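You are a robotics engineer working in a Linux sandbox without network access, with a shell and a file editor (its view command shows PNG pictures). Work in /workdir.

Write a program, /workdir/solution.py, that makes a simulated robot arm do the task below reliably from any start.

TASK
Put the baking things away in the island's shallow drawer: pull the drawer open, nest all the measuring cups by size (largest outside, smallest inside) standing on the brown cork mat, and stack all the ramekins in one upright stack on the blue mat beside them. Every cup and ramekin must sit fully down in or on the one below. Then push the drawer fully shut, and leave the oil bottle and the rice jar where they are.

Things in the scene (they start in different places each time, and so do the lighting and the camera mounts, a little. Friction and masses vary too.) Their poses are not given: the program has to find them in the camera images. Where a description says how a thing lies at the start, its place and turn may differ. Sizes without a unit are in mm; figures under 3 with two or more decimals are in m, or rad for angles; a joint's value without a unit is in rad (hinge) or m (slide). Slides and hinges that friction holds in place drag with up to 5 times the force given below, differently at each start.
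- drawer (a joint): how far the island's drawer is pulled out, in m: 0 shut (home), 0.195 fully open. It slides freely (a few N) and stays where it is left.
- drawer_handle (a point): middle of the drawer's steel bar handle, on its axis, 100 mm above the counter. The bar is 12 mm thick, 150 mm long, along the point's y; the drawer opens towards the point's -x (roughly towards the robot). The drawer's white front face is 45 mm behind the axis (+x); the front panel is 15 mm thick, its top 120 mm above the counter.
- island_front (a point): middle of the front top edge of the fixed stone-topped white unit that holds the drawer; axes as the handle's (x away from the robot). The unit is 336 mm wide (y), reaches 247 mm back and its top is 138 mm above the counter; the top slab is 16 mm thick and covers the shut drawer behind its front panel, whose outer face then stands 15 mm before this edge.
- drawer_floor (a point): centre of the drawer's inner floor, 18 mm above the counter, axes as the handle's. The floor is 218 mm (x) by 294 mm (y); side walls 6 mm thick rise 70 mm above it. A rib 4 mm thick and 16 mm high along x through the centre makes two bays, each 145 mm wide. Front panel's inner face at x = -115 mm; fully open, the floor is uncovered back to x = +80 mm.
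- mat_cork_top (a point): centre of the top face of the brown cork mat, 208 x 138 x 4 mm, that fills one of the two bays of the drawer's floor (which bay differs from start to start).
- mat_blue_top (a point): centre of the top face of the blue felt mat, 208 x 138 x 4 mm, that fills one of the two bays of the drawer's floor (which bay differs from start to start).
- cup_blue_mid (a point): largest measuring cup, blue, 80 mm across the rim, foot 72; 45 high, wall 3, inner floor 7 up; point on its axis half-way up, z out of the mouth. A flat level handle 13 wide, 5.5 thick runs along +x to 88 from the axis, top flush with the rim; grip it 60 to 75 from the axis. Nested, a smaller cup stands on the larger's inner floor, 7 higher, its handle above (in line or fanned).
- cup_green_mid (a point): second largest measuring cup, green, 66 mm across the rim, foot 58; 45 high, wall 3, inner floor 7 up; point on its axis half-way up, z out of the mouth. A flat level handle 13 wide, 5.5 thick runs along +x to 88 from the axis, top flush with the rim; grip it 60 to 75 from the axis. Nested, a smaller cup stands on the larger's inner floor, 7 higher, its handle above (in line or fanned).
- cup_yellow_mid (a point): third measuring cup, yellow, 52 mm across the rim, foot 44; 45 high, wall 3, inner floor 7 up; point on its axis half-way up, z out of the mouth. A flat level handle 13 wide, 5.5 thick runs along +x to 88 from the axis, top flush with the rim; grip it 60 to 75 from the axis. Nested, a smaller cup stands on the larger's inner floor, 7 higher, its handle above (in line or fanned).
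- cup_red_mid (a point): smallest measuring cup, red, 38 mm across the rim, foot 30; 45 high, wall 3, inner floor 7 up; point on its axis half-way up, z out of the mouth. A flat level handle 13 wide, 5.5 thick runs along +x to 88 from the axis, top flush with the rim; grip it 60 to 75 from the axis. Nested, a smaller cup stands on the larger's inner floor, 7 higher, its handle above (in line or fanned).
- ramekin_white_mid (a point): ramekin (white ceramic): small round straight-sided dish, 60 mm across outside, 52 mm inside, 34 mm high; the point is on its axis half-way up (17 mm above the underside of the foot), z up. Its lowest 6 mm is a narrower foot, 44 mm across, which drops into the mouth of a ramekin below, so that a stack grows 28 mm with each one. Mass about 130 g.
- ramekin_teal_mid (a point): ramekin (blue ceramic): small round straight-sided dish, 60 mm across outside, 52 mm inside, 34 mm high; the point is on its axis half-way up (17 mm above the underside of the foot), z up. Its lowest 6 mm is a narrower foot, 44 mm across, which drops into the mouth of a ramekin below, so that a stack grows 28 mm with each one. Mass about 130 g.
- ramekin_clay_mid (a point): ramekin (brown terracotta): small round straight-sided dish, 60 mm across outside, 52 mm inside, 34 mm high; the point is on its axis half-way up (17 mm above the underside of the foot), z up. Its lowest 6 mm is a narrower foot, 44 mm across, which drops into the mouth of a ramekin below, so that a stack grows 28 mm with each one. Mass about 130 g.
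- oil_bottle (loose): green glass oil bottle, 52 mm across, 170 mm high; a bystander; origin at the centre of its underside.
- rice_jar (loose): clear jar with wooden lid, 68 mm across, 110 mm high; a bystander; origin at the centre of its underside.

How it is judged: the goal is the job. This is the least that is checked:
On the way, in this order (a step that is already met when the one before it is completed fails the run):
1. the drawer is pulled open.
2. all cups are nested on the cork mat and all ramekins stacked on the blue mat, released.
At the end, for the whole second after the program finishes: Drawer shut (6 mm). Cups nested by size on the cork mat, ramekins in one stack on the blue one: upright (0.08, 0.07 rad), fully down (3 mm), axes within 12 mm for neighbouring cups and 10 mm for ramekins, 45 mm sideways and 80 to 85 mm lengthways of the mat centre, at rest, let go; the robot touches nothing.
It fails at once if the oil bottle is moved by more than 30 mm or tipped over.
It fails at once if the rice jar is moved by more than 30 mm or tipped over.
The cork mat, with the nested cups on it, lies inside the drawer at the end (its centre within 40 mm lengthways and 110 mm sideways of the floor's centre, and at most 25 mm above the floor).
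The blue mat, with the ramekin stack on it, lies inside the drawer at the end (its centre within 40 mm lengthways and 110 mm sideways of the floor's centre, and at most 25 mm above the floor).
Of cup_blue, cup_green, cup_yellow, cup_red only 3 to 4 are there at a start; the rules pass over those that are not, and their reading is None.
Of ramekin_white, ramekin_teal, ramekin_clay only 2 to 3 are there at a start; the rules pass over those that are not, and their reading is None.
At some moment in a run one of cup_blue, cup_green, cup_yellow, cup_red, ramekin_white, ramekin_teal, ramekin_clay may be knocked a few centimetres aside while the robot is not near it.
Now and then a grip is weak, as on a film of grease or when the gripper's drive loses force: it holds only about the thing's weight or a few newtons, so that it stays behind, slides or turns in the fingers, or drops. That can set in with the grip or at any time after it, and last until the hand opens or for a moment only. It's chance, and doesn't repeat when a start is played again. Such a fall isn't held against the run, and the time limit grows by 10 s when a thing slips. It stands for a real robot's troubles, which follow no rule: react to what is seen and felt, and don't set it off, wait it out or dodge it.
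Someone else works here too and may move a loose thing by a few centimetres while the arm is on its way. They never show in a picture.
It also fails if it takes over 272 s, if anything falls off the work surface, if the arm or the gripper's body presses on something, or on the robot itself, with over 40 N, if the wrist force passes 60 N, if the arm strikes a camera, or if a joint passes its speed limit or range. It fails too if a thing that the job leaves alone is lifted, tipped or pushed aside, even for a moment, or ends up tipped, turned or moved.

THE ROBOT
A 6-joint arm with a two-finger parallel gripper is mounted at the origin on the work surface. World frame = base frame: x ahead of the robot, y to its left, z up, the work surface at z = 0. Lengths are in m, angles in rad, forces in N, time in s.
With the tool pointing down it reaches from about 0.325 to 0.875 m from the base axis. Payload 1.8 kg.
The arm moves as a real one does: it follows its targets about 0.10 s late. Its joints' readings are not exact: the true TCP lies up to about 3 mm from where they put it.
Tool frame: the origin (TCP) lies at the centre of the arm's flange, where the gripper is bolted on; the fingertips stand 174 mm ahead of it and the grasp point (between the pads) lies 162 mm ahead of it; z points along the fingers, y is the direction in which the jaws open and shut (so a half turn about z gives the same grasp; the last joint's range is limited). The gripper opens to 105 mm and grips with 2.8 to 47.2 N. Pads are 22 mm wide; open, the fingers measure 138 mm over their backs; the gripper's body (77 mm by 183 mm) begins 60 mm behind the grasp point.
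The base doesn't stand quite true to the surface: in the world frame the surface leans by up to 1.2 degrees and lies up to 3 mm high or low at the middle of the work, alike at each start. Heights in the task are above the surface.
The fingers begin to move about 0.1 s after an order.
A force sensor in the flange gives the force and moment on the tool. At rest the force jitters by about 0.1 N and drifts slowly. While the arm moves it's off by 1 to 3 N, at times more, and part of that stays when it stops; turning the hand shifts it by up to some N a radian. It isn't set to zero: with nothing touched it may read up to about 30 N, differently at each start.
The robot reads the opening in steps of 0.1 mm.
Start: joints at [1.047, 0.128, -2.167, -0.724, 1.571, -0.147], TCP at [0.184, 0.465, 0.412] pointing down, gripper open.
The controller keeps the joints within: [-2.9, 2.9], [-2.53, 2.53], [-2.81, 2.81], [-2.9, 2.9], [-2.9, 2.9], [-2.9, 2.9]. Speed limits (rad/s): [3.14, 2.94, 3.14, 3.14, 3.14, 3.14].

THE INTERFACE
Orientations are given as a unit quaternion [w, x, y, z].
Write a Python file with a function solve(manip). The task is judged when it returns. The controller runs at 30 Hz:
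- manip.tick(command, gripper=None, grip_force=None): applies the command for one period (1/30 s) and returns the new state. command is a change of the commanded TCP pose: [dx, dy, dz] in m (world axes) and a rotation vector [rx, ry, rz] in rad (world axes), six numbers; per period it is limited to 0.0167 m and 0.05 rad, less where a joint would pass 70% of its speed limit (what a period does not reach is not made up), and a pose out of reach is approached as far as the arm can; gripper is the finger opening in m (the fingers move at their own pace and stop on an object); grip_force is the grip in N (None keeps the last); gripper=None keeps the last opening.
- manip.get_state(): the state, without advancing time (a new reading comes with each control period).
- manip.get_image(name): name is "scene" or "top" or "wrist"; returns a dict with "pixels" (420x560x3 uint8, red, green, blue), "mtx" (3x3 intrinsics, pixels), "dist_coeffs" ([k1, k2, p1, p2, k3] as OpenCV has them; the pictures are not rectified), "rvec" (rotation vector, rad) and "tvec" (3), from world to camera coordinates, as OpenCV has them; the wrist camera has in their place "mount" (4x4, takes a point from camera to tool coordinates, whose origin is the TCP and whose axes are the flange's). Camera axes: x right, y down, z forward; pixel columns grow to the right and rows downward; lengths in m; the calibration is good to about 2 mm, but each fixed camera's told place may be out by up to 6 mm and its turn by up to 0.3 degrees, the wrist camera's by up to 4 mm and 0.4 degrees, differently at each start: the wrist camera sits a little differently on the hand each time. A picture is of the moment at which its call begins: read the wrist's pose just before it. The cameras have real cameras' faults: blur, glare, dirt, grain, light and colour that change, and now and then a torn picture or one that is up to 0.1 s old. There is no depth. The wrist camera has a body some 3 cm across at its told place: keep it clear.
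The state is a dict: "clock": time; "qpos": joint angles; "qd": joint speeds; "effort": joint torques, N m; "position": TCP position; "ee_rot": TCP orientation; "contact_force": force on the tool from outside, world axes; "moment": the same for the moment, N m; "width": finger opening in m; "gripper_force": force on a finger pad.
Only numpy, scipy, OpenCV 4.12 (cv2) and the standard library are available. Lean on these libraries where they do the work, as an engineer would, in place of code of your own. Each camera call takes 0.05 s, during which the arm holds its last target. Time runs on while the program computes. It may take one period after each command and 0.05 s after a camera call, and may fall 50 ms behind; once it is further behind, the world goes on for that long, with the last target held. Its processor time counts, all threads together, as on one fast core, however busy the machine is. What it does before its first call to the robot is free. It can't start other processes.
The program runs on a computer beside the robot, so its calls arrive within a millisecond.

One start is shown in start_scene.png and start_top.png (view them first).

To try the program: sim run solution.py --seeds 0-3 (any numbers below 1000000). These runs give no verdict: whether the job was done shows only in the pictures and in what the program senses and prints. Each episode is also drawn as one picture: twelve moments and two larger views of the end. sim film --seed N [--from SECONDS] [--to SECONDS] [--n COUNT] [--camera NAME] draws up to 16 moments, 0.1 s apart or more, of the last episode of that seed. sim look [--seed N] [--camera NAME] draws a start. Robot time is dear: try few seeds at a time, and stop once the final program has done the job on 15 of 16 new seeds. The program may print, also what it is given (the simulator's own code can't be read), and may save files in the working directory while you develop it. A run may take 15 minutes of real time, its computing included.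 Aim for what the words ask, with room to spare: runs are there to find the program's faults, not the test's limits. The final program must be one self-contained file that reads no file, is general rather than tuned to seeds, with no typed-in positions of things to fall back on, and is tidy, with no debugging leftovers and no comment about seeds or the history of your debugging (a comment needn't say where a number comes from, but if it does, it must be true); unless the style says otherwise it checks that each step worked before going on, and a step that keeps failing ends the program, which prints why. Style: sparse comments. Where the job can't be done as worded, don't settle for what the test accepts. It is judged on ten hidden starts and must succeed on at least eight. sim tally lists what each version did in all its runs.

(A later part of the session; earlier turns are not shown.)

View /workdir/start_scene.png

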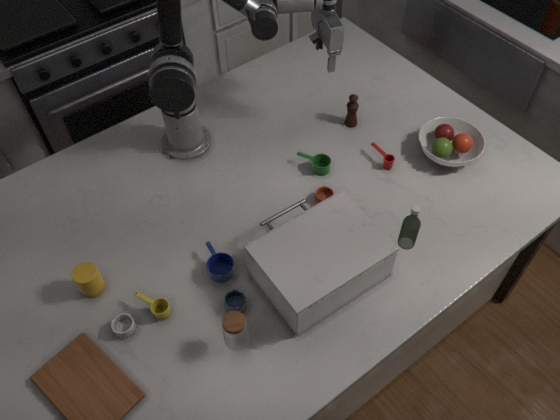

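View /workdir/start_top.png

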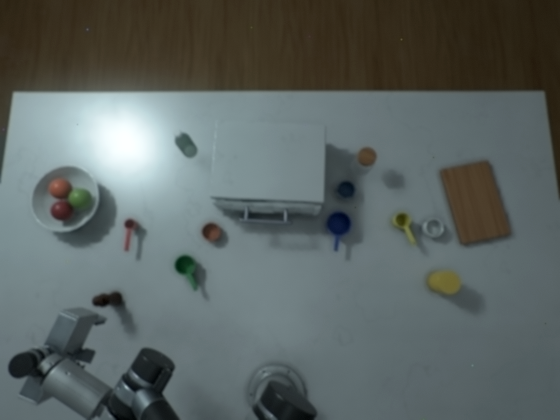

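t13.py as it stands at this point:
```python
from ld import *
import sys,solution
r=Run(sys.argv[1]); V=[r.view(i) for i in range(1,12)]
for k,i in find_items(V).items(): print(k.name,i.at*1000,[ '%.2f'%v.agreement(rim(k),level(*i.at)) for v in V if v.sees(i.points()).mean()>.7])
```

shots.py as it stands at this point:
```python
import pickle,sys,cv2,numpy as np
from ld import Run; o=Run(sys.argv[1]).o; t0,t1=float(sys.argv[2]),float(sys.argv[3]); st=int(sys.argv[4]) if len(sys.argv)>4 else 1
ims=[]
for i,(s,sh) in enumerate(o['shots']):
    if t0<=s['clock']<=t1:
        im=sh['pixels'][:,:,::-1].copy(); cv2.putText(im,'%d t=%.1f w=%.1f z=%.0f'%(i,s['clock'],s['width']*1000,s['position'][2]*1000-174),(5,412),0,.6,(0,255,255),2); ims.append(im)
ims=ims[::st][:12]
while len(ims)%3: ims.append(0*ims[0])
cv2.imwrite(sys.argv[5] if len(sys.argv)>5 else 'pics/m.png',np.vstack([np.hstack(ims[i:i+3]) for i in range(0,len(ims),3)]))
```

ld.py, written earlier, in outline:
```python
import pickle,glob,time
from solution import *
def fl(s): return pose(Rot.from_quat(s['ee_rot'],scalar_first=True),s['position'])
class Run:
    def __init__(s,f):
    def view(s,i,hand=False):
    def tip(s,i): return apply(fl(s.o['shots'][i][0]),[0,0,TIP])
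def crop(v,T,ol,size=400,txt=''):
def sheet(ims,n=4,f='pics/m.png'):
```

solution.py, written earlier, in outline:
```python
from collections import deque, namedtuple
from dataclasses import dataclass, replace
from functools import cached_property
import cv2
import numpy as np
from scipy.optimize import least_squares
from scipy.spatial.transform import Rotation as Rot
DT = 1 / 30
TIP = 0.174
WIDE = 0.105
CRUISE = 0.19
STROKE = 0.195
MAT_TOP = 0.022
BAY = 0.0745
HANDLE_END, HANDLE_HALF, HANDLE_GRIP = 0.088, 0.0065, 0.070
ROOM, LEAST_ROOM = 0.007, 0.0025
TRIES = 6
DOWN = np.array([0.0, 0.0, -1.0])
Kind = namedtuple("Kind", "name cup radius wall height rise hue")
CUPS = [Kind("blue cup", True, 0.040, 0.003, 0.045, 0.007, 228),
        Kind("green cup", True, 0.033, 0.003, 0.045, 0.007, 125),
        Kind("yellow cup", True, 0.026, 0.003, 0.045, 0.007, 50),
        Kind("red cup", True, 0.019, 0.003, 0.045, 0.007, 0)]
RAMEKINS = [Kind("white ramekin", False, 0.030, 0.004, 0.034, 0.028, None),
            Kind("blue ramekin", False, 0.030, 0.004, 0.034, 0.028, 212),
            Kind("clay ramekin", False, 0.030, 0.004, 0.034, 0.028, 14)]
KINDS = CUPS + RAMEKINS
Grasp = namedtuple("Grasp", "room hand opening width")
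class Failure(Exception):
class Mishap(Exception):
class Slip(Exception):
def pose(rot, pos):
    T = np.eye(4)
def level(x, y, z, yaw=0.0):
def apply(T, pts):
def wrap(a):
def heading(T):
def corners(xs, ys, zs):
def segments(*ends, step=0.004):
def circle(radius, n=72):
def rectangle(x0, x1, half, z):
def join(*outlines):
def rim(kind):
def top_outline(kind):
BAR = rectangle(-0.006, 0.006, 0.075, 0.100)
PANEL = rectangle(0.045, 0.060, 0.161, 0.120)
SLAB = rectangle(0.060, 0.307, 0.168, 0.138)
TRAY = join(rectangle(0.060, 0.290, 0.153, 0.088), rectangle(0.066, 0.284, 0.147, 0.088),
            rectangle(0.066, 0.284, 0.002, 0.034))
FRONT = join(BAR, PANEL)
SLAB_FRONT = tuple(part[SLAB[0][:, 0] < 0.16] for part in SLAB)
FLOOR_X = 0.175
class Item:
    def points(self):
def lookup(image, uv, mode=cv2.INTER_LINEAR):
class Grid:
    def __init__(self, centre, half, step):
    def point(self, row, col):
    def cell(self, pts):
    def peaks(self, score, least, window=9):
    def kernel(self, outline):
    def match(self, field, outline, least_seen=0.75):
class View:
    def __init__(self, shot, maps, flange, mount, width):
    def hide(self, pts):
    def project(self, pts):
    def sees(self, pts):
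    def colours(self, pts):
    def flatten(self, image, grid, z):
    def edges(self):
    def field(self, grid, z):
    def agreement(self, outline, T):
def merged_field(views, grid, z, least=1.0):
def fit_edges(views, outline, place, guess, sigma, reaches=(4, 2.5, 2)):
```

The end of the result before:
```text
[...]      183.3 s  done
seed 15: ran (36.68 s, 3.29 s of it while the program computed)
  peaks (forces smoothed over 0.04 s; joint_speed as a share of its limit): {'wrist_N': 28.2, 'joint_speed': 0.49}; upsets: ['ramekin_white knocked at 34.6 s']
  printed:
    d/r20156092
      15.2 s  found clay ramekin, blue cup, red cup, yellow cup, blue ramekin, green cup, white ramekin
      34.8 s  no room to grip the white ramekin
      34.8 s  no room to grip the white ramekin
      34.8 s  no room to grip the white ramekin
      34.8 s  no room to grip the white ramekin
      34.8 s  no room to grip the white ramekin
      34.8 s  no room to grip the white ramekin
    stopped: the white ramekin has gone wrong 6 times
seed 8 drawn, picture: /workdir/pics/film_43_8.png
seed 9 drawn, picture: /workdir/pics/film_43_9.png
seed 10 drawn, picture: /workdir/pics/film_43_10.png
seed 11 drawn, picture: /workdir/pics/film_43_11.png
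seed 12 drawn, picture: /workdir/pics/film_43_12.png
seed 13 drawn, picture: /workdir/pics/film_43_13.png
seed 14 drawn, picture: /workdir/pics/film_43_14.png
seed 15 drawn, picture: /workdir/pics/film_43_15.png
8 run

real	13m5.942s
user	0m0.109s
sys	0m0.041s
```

```bash
cd /workdir; python3 t13.py d/r19747783;python3 t13.py d/r20156092; python3 shots.py d/r19747783 83 103 2;  python3 shots.py d/r20156092 0.1 16 1 pics/m2.png; python3 shots.py d/r20050030 139 150 1 pics/m3.png;python3 shots.py d/r20094076 128 138 1 pics/m4.png; python3 shots.py d/r20045166 165 200 1 pics/m5.png
```

View /workdir/pics/m.png

View /workdir/pics/m2.png

View /workdir/pics/m3.png

View /workdir/pics/m4.png

```text
red cup [ 642.7 -363.    45.  3440.6] ['0.82', '0.84', '0.62']
blue cup [ 573.4  404.    45.  2718.8] ['0.80', '0.88', '0.76', '0.77']
clay ramekin [ 528.7 -273.4   34.     0. ] ['0.56', '0.73', '0.74', '0.84', '0.80', '0.65']
green cup [ 423.7  413.2   45.  3565. ] ['0.89', '0.85', '0.83']
yellow cup [ 429.3 -273.    45.  2929.2] ['0.58', '0.87', '0.70', '0.69']
blue ramekin [ 347.5 -412.8   34.     0. ] ['0.84', '0.85', '0.80']
white ramekin [704.9 292.6  34.    0. ] ['0.64', '0.43']
clay ramekin [ 532.7 -262.5   34.     0. ] ['0.67', '0.73', '0.89', '0.74', '0.73', '0.69']
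blue cup [ 582.5 -466.6   45.  2895.9] ['0.72', '0.85', '0.86', '0.88']
red cup [ 534.9  441.3   45.  2957.5] ['0.80', '0.87', '0.76', '0.76', '0.59']
yellow cup [ 356.8 -319.3   45.  3349. ] ['0.46', '0.84', '0.83']
blue ramekin [ 532.9 -372.3   34.     0. ] ['0.65', '0.78', '0.71', '0.80', '0.75']
green cup [ 521.7  351.5   45.  2731.8] ['0.71', '0.80', '0.84', '0.76']
white ramekin [495.6 256.5  34.    0. ] ['0.78', '0.61', '0.61', '0.75', '0.52', '0.41']
```

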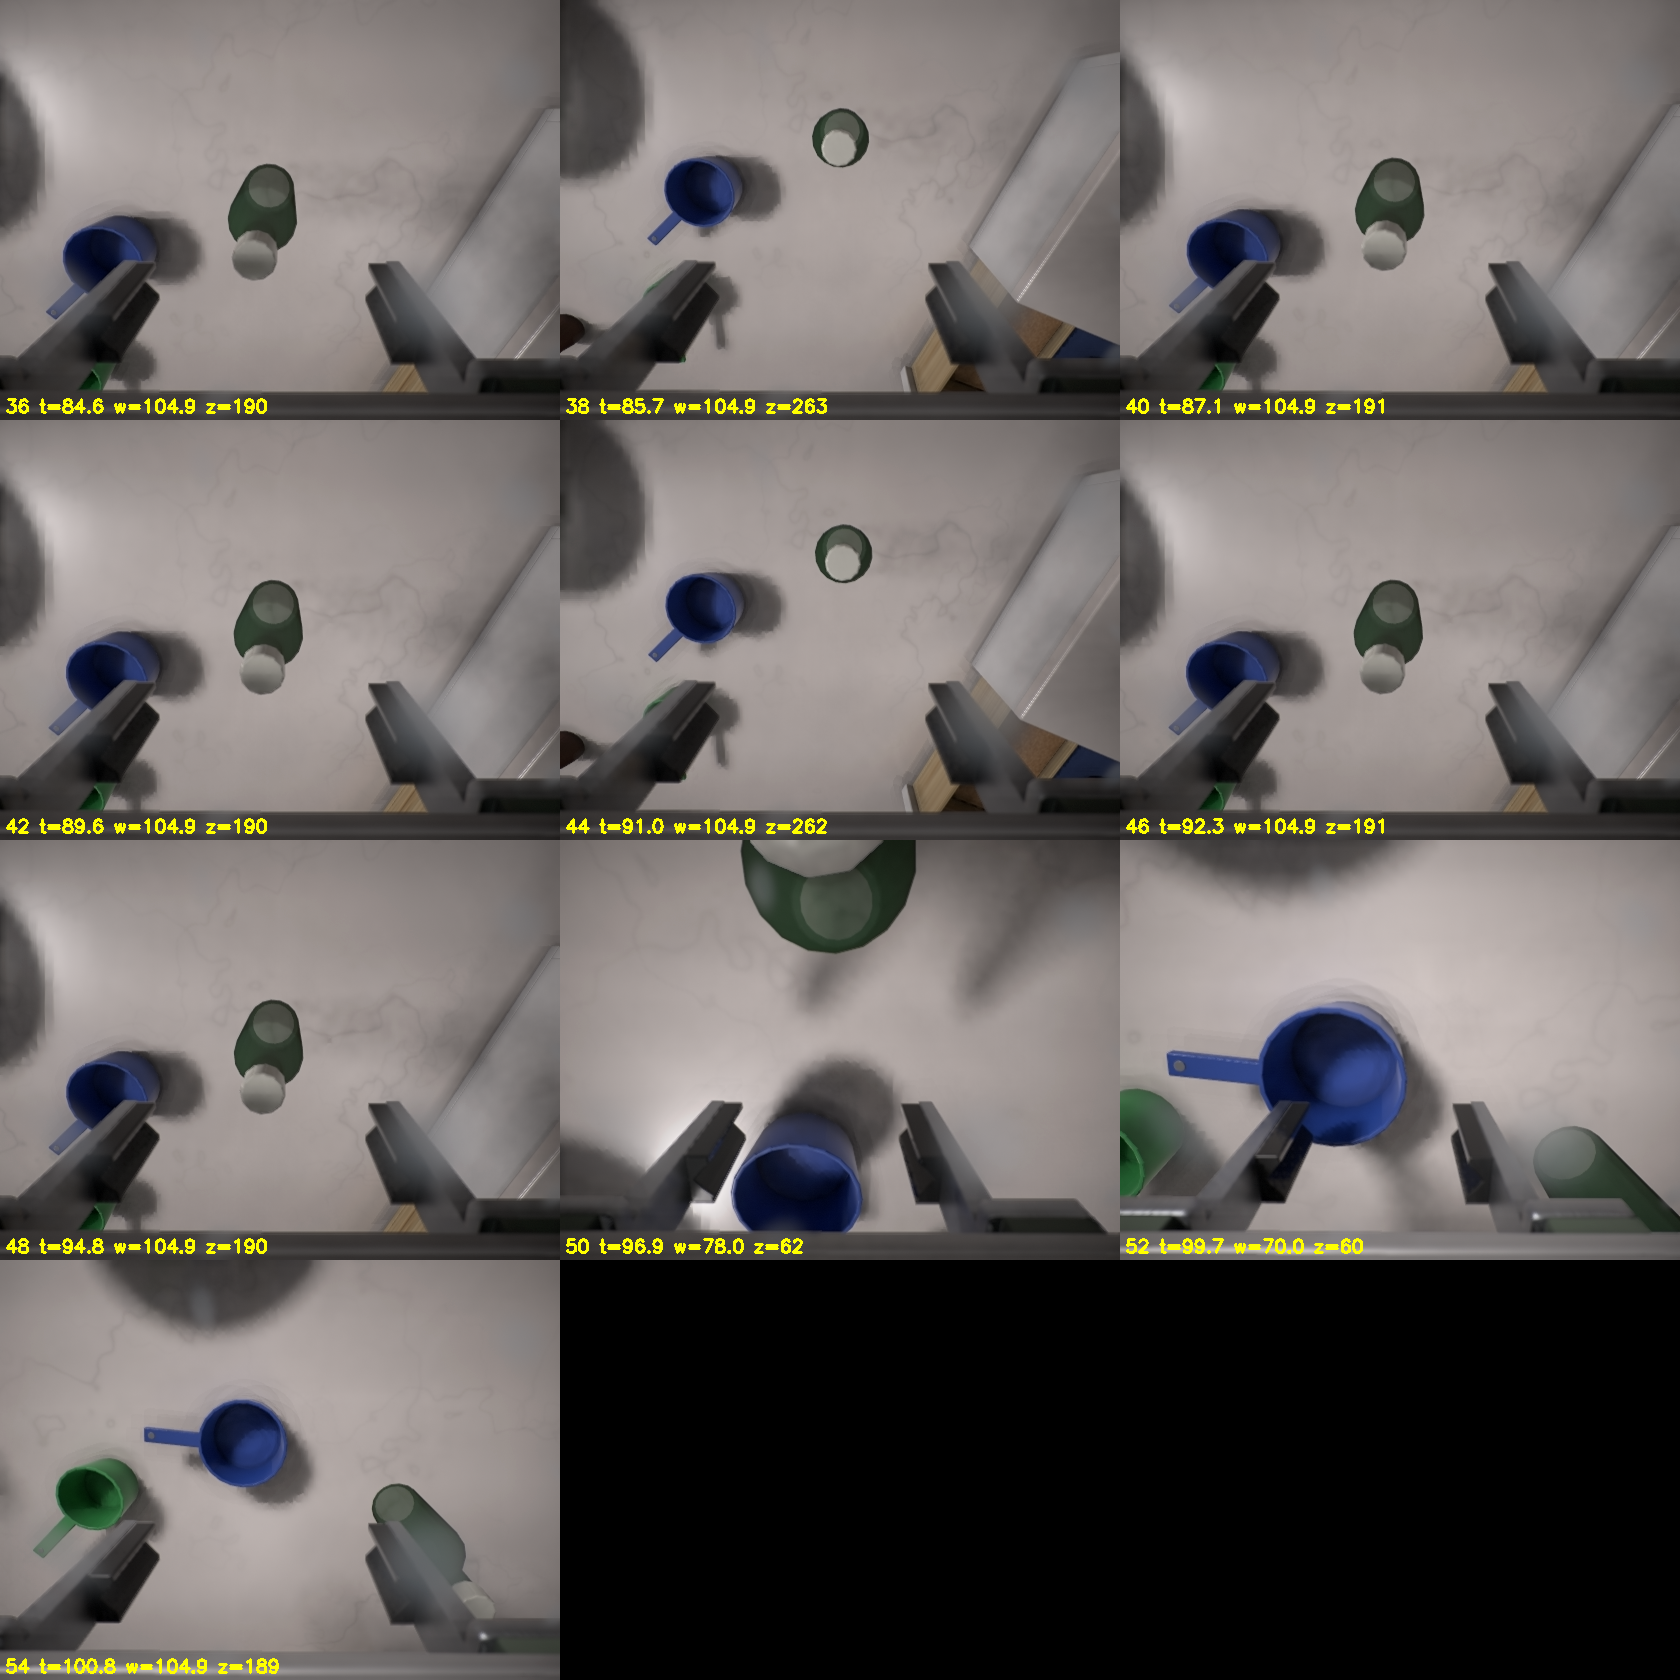

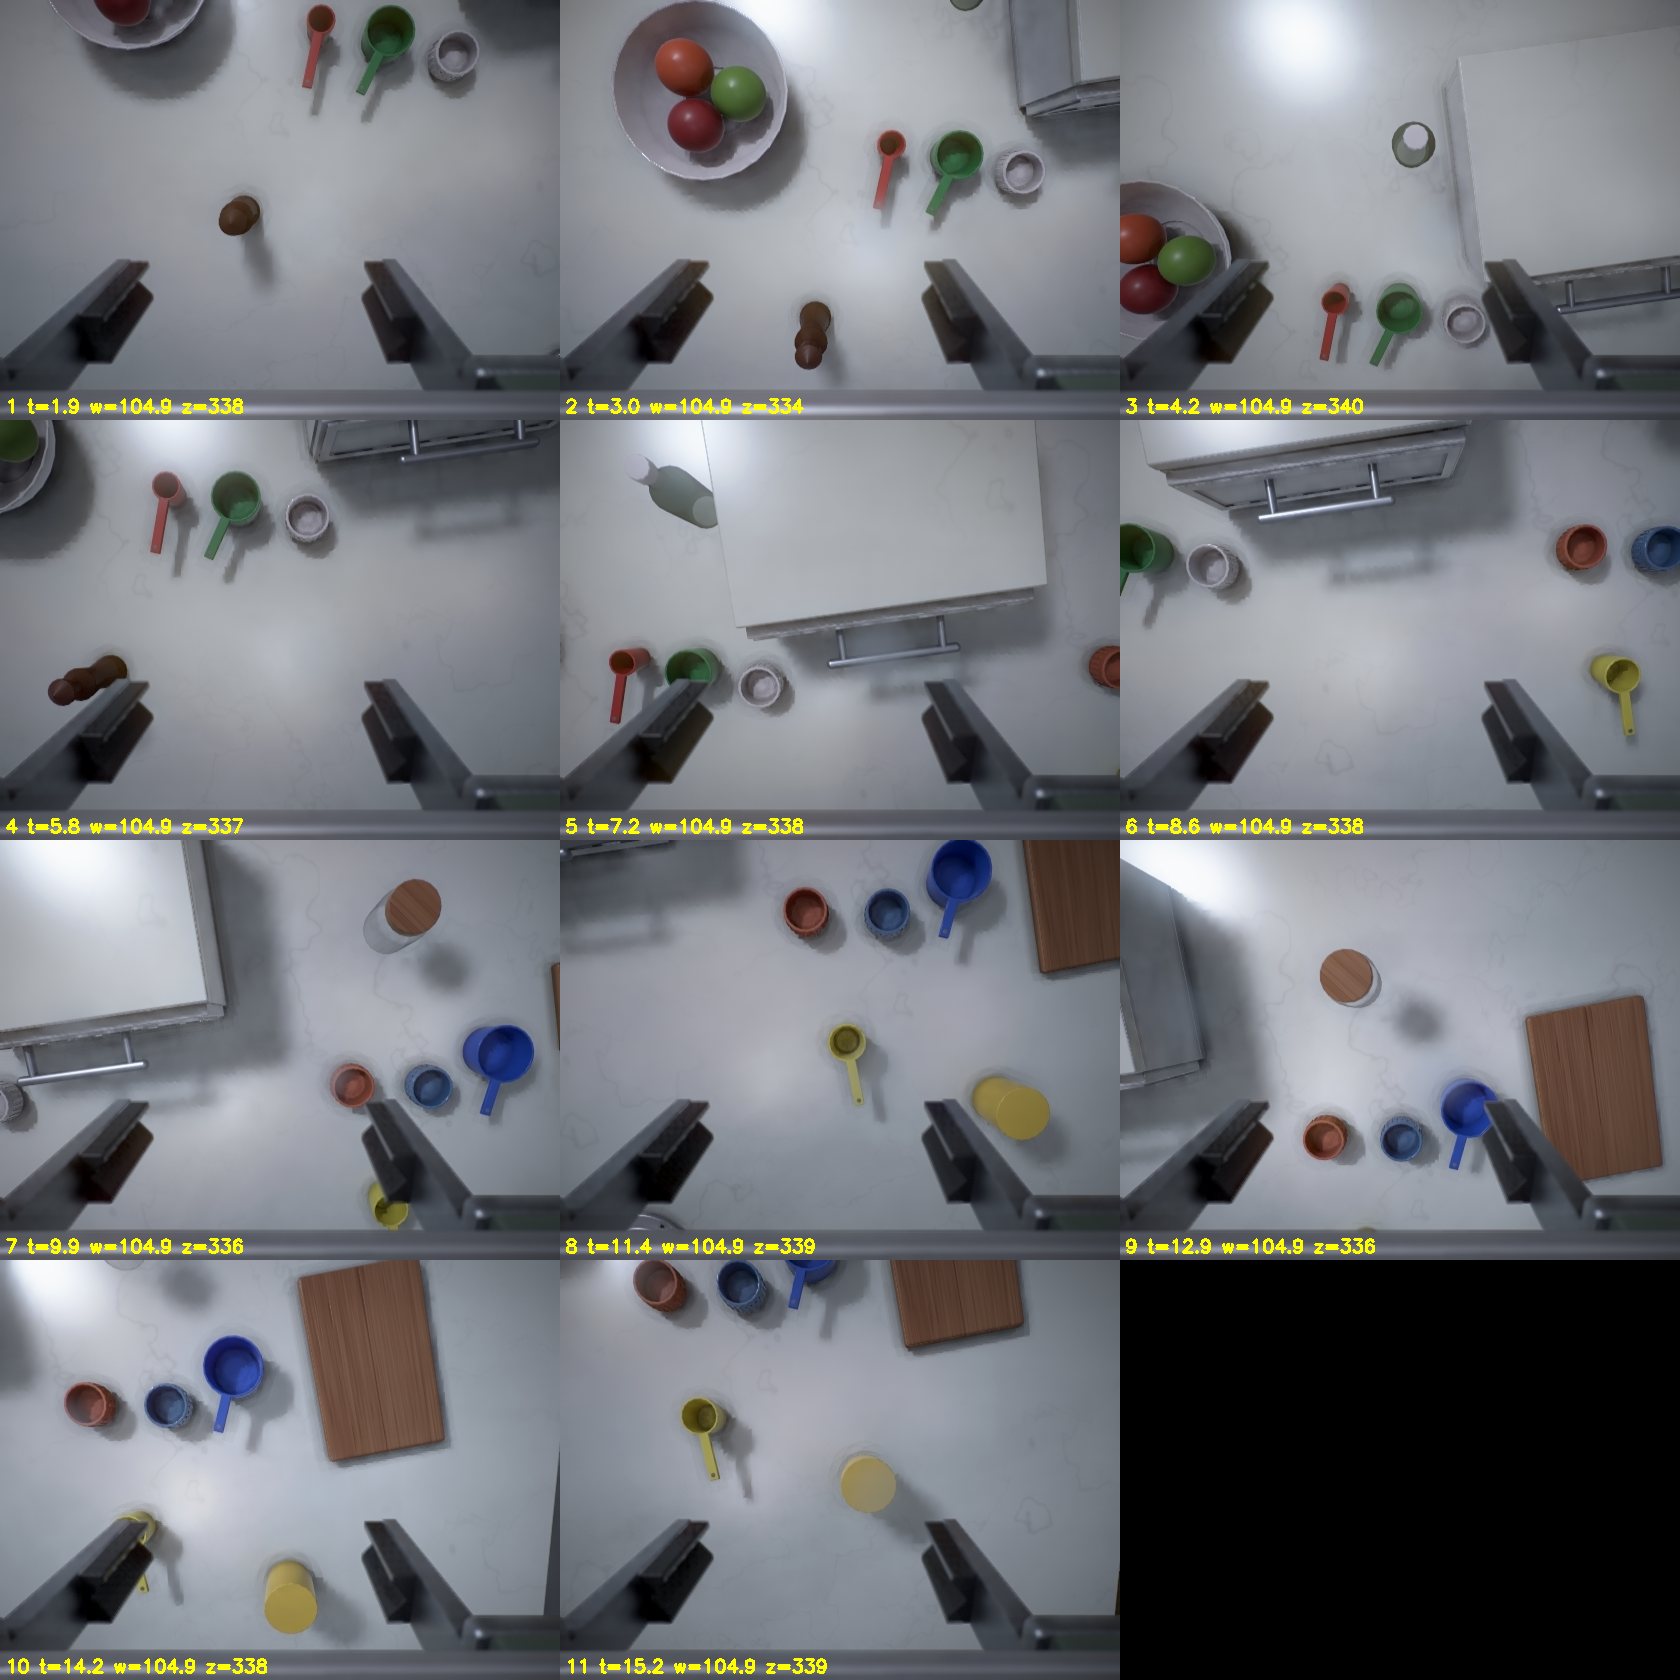

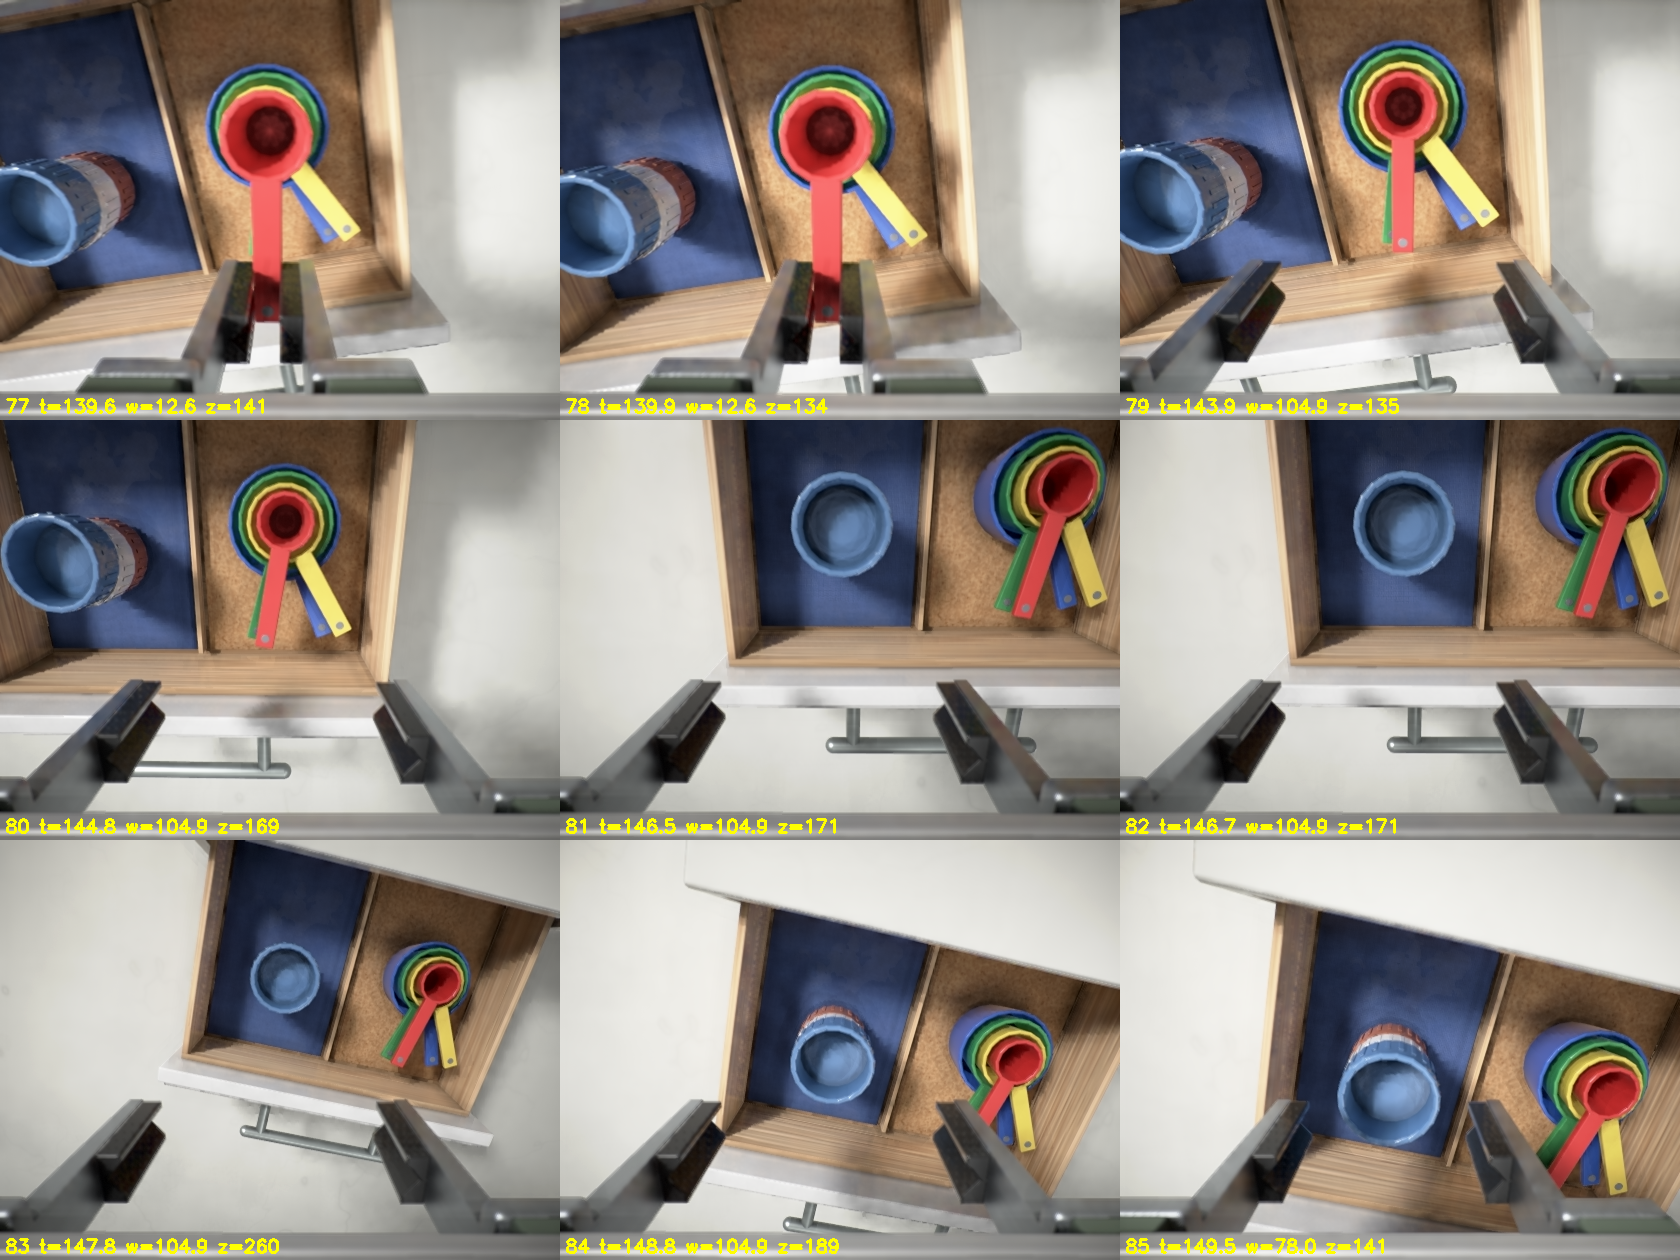

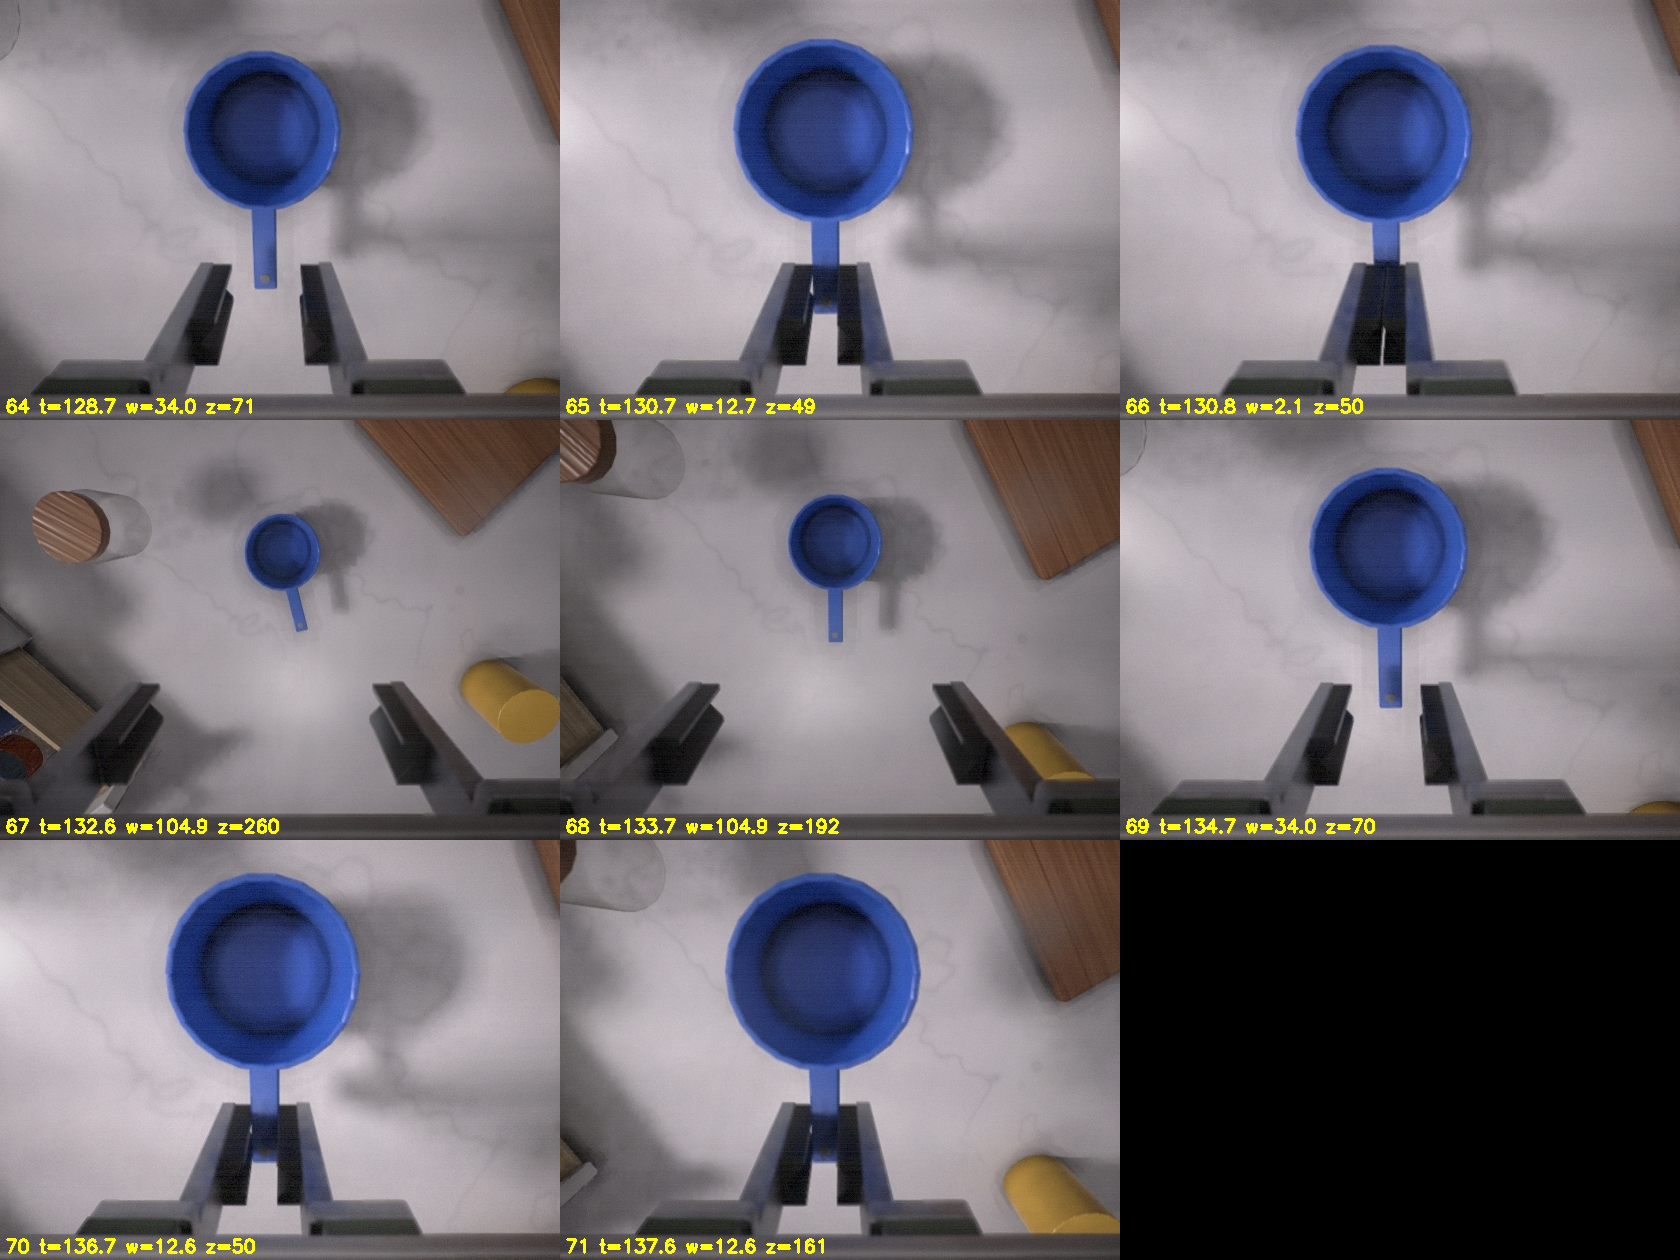

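```bash
cd /workdir; cat > t14.py <<'E'
from ld import *
import solution,sys
def mk(d):
    r=Run(d); V=[r.view(i) for i in range(1,12)]
    j=Job.__new__(Job); j.island=find_island(V); j.loose=list(find_items(V).values()); j.clutter=find_clutter(V,j.loose,j.island); j.opened=0; j.stacks={True:[],False:[]}; j.plane=np.zeros(3); j.island[2,3]=0
    return r,V,j
if __name__=='__main__':
  r,V,j=mk('d/r20156092')
  for i in j.loose:
    g=best_grasp(i,j.obstacles(i),True); print(i.kind.name,apply(np.linalg.inv(j.island),i.at[:3])*1000,g.room*1000,j.in_the_way(i),best_grasp(i,j.obstacles(*j.loose),True).room*1000)
  print(j.clutter[(np.linalg.norm(j.clutter[:,:2]-j.loose[-1].at[:2],axis=1)<.12)]*1000)
  for d in sorted(glob.glob('d/r*')):
    r=Run(d); V=[r.view(i) for i in range(1,12)]; g=Grid((.52,0),(.38,.76),.003); res=[]
    S=[np.max([g.match(merged_field(V,g,z,2),circle(rr,120)) for rr in rs for z in zs],0) for zs,rs in(((0,),(.022,.025)),((.11,.12),(.025,)),((.168,),(.012,.014)))]
    print(d,[(round(float(s),2),(xy*1000).round(),[round(float(k[g.cell(xy)]),2) for k in S]) for s,xy in g.peaks(sum(S),.3,15)[:3]])
E
python3 t14.py
```

```text
clay ramekin [ -75.5 -330.    34. ] 27.42136266436729 False 30.0
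blue cup [ -55.  -539.2   45. ] 21.49201949608324 False 30.0
red cup [ 26.5 366.4  45. ] 30.0 False 30.0
yellow cup [-257.6 -361.3   45. ] 30.0 False 30.0
blue ramekin [ -90.8 -438.8   34. ] 23.54553364169401 False 30.0
green cup [  0.7 279.3  45. ] 30.0 False 30.0
white ramekin [-38.6 188.9  34. ] 17.099569512689744 True 17.099569512689744
[]
d/r18781613 [(1.68, array([773., 287.]), [0.78, 0.48, 0.42]), (0.97, array([287., 497.]), [0.42, 0.42, 0.13]), (0.95, array([ 470., -520.]), [0.55, 0.23, 0.17])]
d/r18781959 [(1.93, array([725., 308.]), [0.75, 0.63, 0.55]), (1.05, array([308., 521.]), [0.47, 0.43, 0.15]), (0.76, array([ 542., -478.]), [0.39, 0.22, 0.14])]
d/r19212804 [(1.99, array([722., 329.]), [0.81, 0.67, 0.5]), (0.86, array([ 362., -298.]), [0.54, 0.1, 0.22]), (0.79, array([ 653., -406.]), [0.39, 0.28, 0.12])]
d/r19212995 [(2.06, array([725., 326.]), [0.72, 0.71, 0.63]), (1.0, array([293., 512.]), [0.48, 0.36, 0.16]), (0.72, array([ 779., -337.]), [0.18, 0.38, 0.15])]
d/r19747407 [(1.78, array([707., 302.]), [0.7, 0.6, 0.48]), (1.01, array([314., 491.]), [0.44, 0.42, 0.15]), (0.72, array([ 443., -217.]), [0.54, 0.11, 0.07])]
d/r19747601 [(1.6, array([782., 347.]), [0.69, 0.51, 0.4]), (0.99, array([275., 512.]), [0.35, 0.39, 0.25]), (0.83, array([362., 323.]), [0.47, 0.23, 0.13])]
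d/r19747783 [(1.7, array([704., 296.]), [0.7, 0.57, 0.43]), (0.99, array([296., 545.]), [0.49, 0.29, 0.21]), (0.73, array([605., 671.]), [0.29, 0.26, 0.19])]
d/r19747844 [(2.05, array([734., 350.]), [0.78, 0.57, 0.7]), (0.87, array([ 407., -352.]), [0.37, 0.32, 0.18]), (0.79, array([278., 566.]), [0.42, 0.2, 0.17])]
d/r20045166 [(1.65, array([731., 305.]), [0.61, 0.52, 0.52]), (0.81, array([ 248., -505.]), [0.27, 0.37, 0.17]), (0.81, array([284., 566.]), [0.51, 0.27, 0.02])]
d/r20050030 [(1.89, array([758., 344.]), [0.68, 0.59, 0.62]), (0.77, array([281., 554.]), [0.45, 0.29, 0.03]), (0.67, array([ 761., -316.]), [0.24, 0.33, 0.1])]
d/r20094076 [(2.09, array([707., 335.]), [0.78, 0.71, 0.6]), (0.75, array([269., 563.]), [0.51, 0.25, -0.0]), (0.7, array([ 275., -532.]), [0.3, 0.33, 0.07])]
d/r20156092 [(1.62, array([749., 335.]), [0.46, 0.61, 0.54]), (0.94, array([ 362., -316.]), [0.46, 0.16, 0.32]), (0.84, array([284., 542.]), [0.36, 0.33, 0.15])]
```

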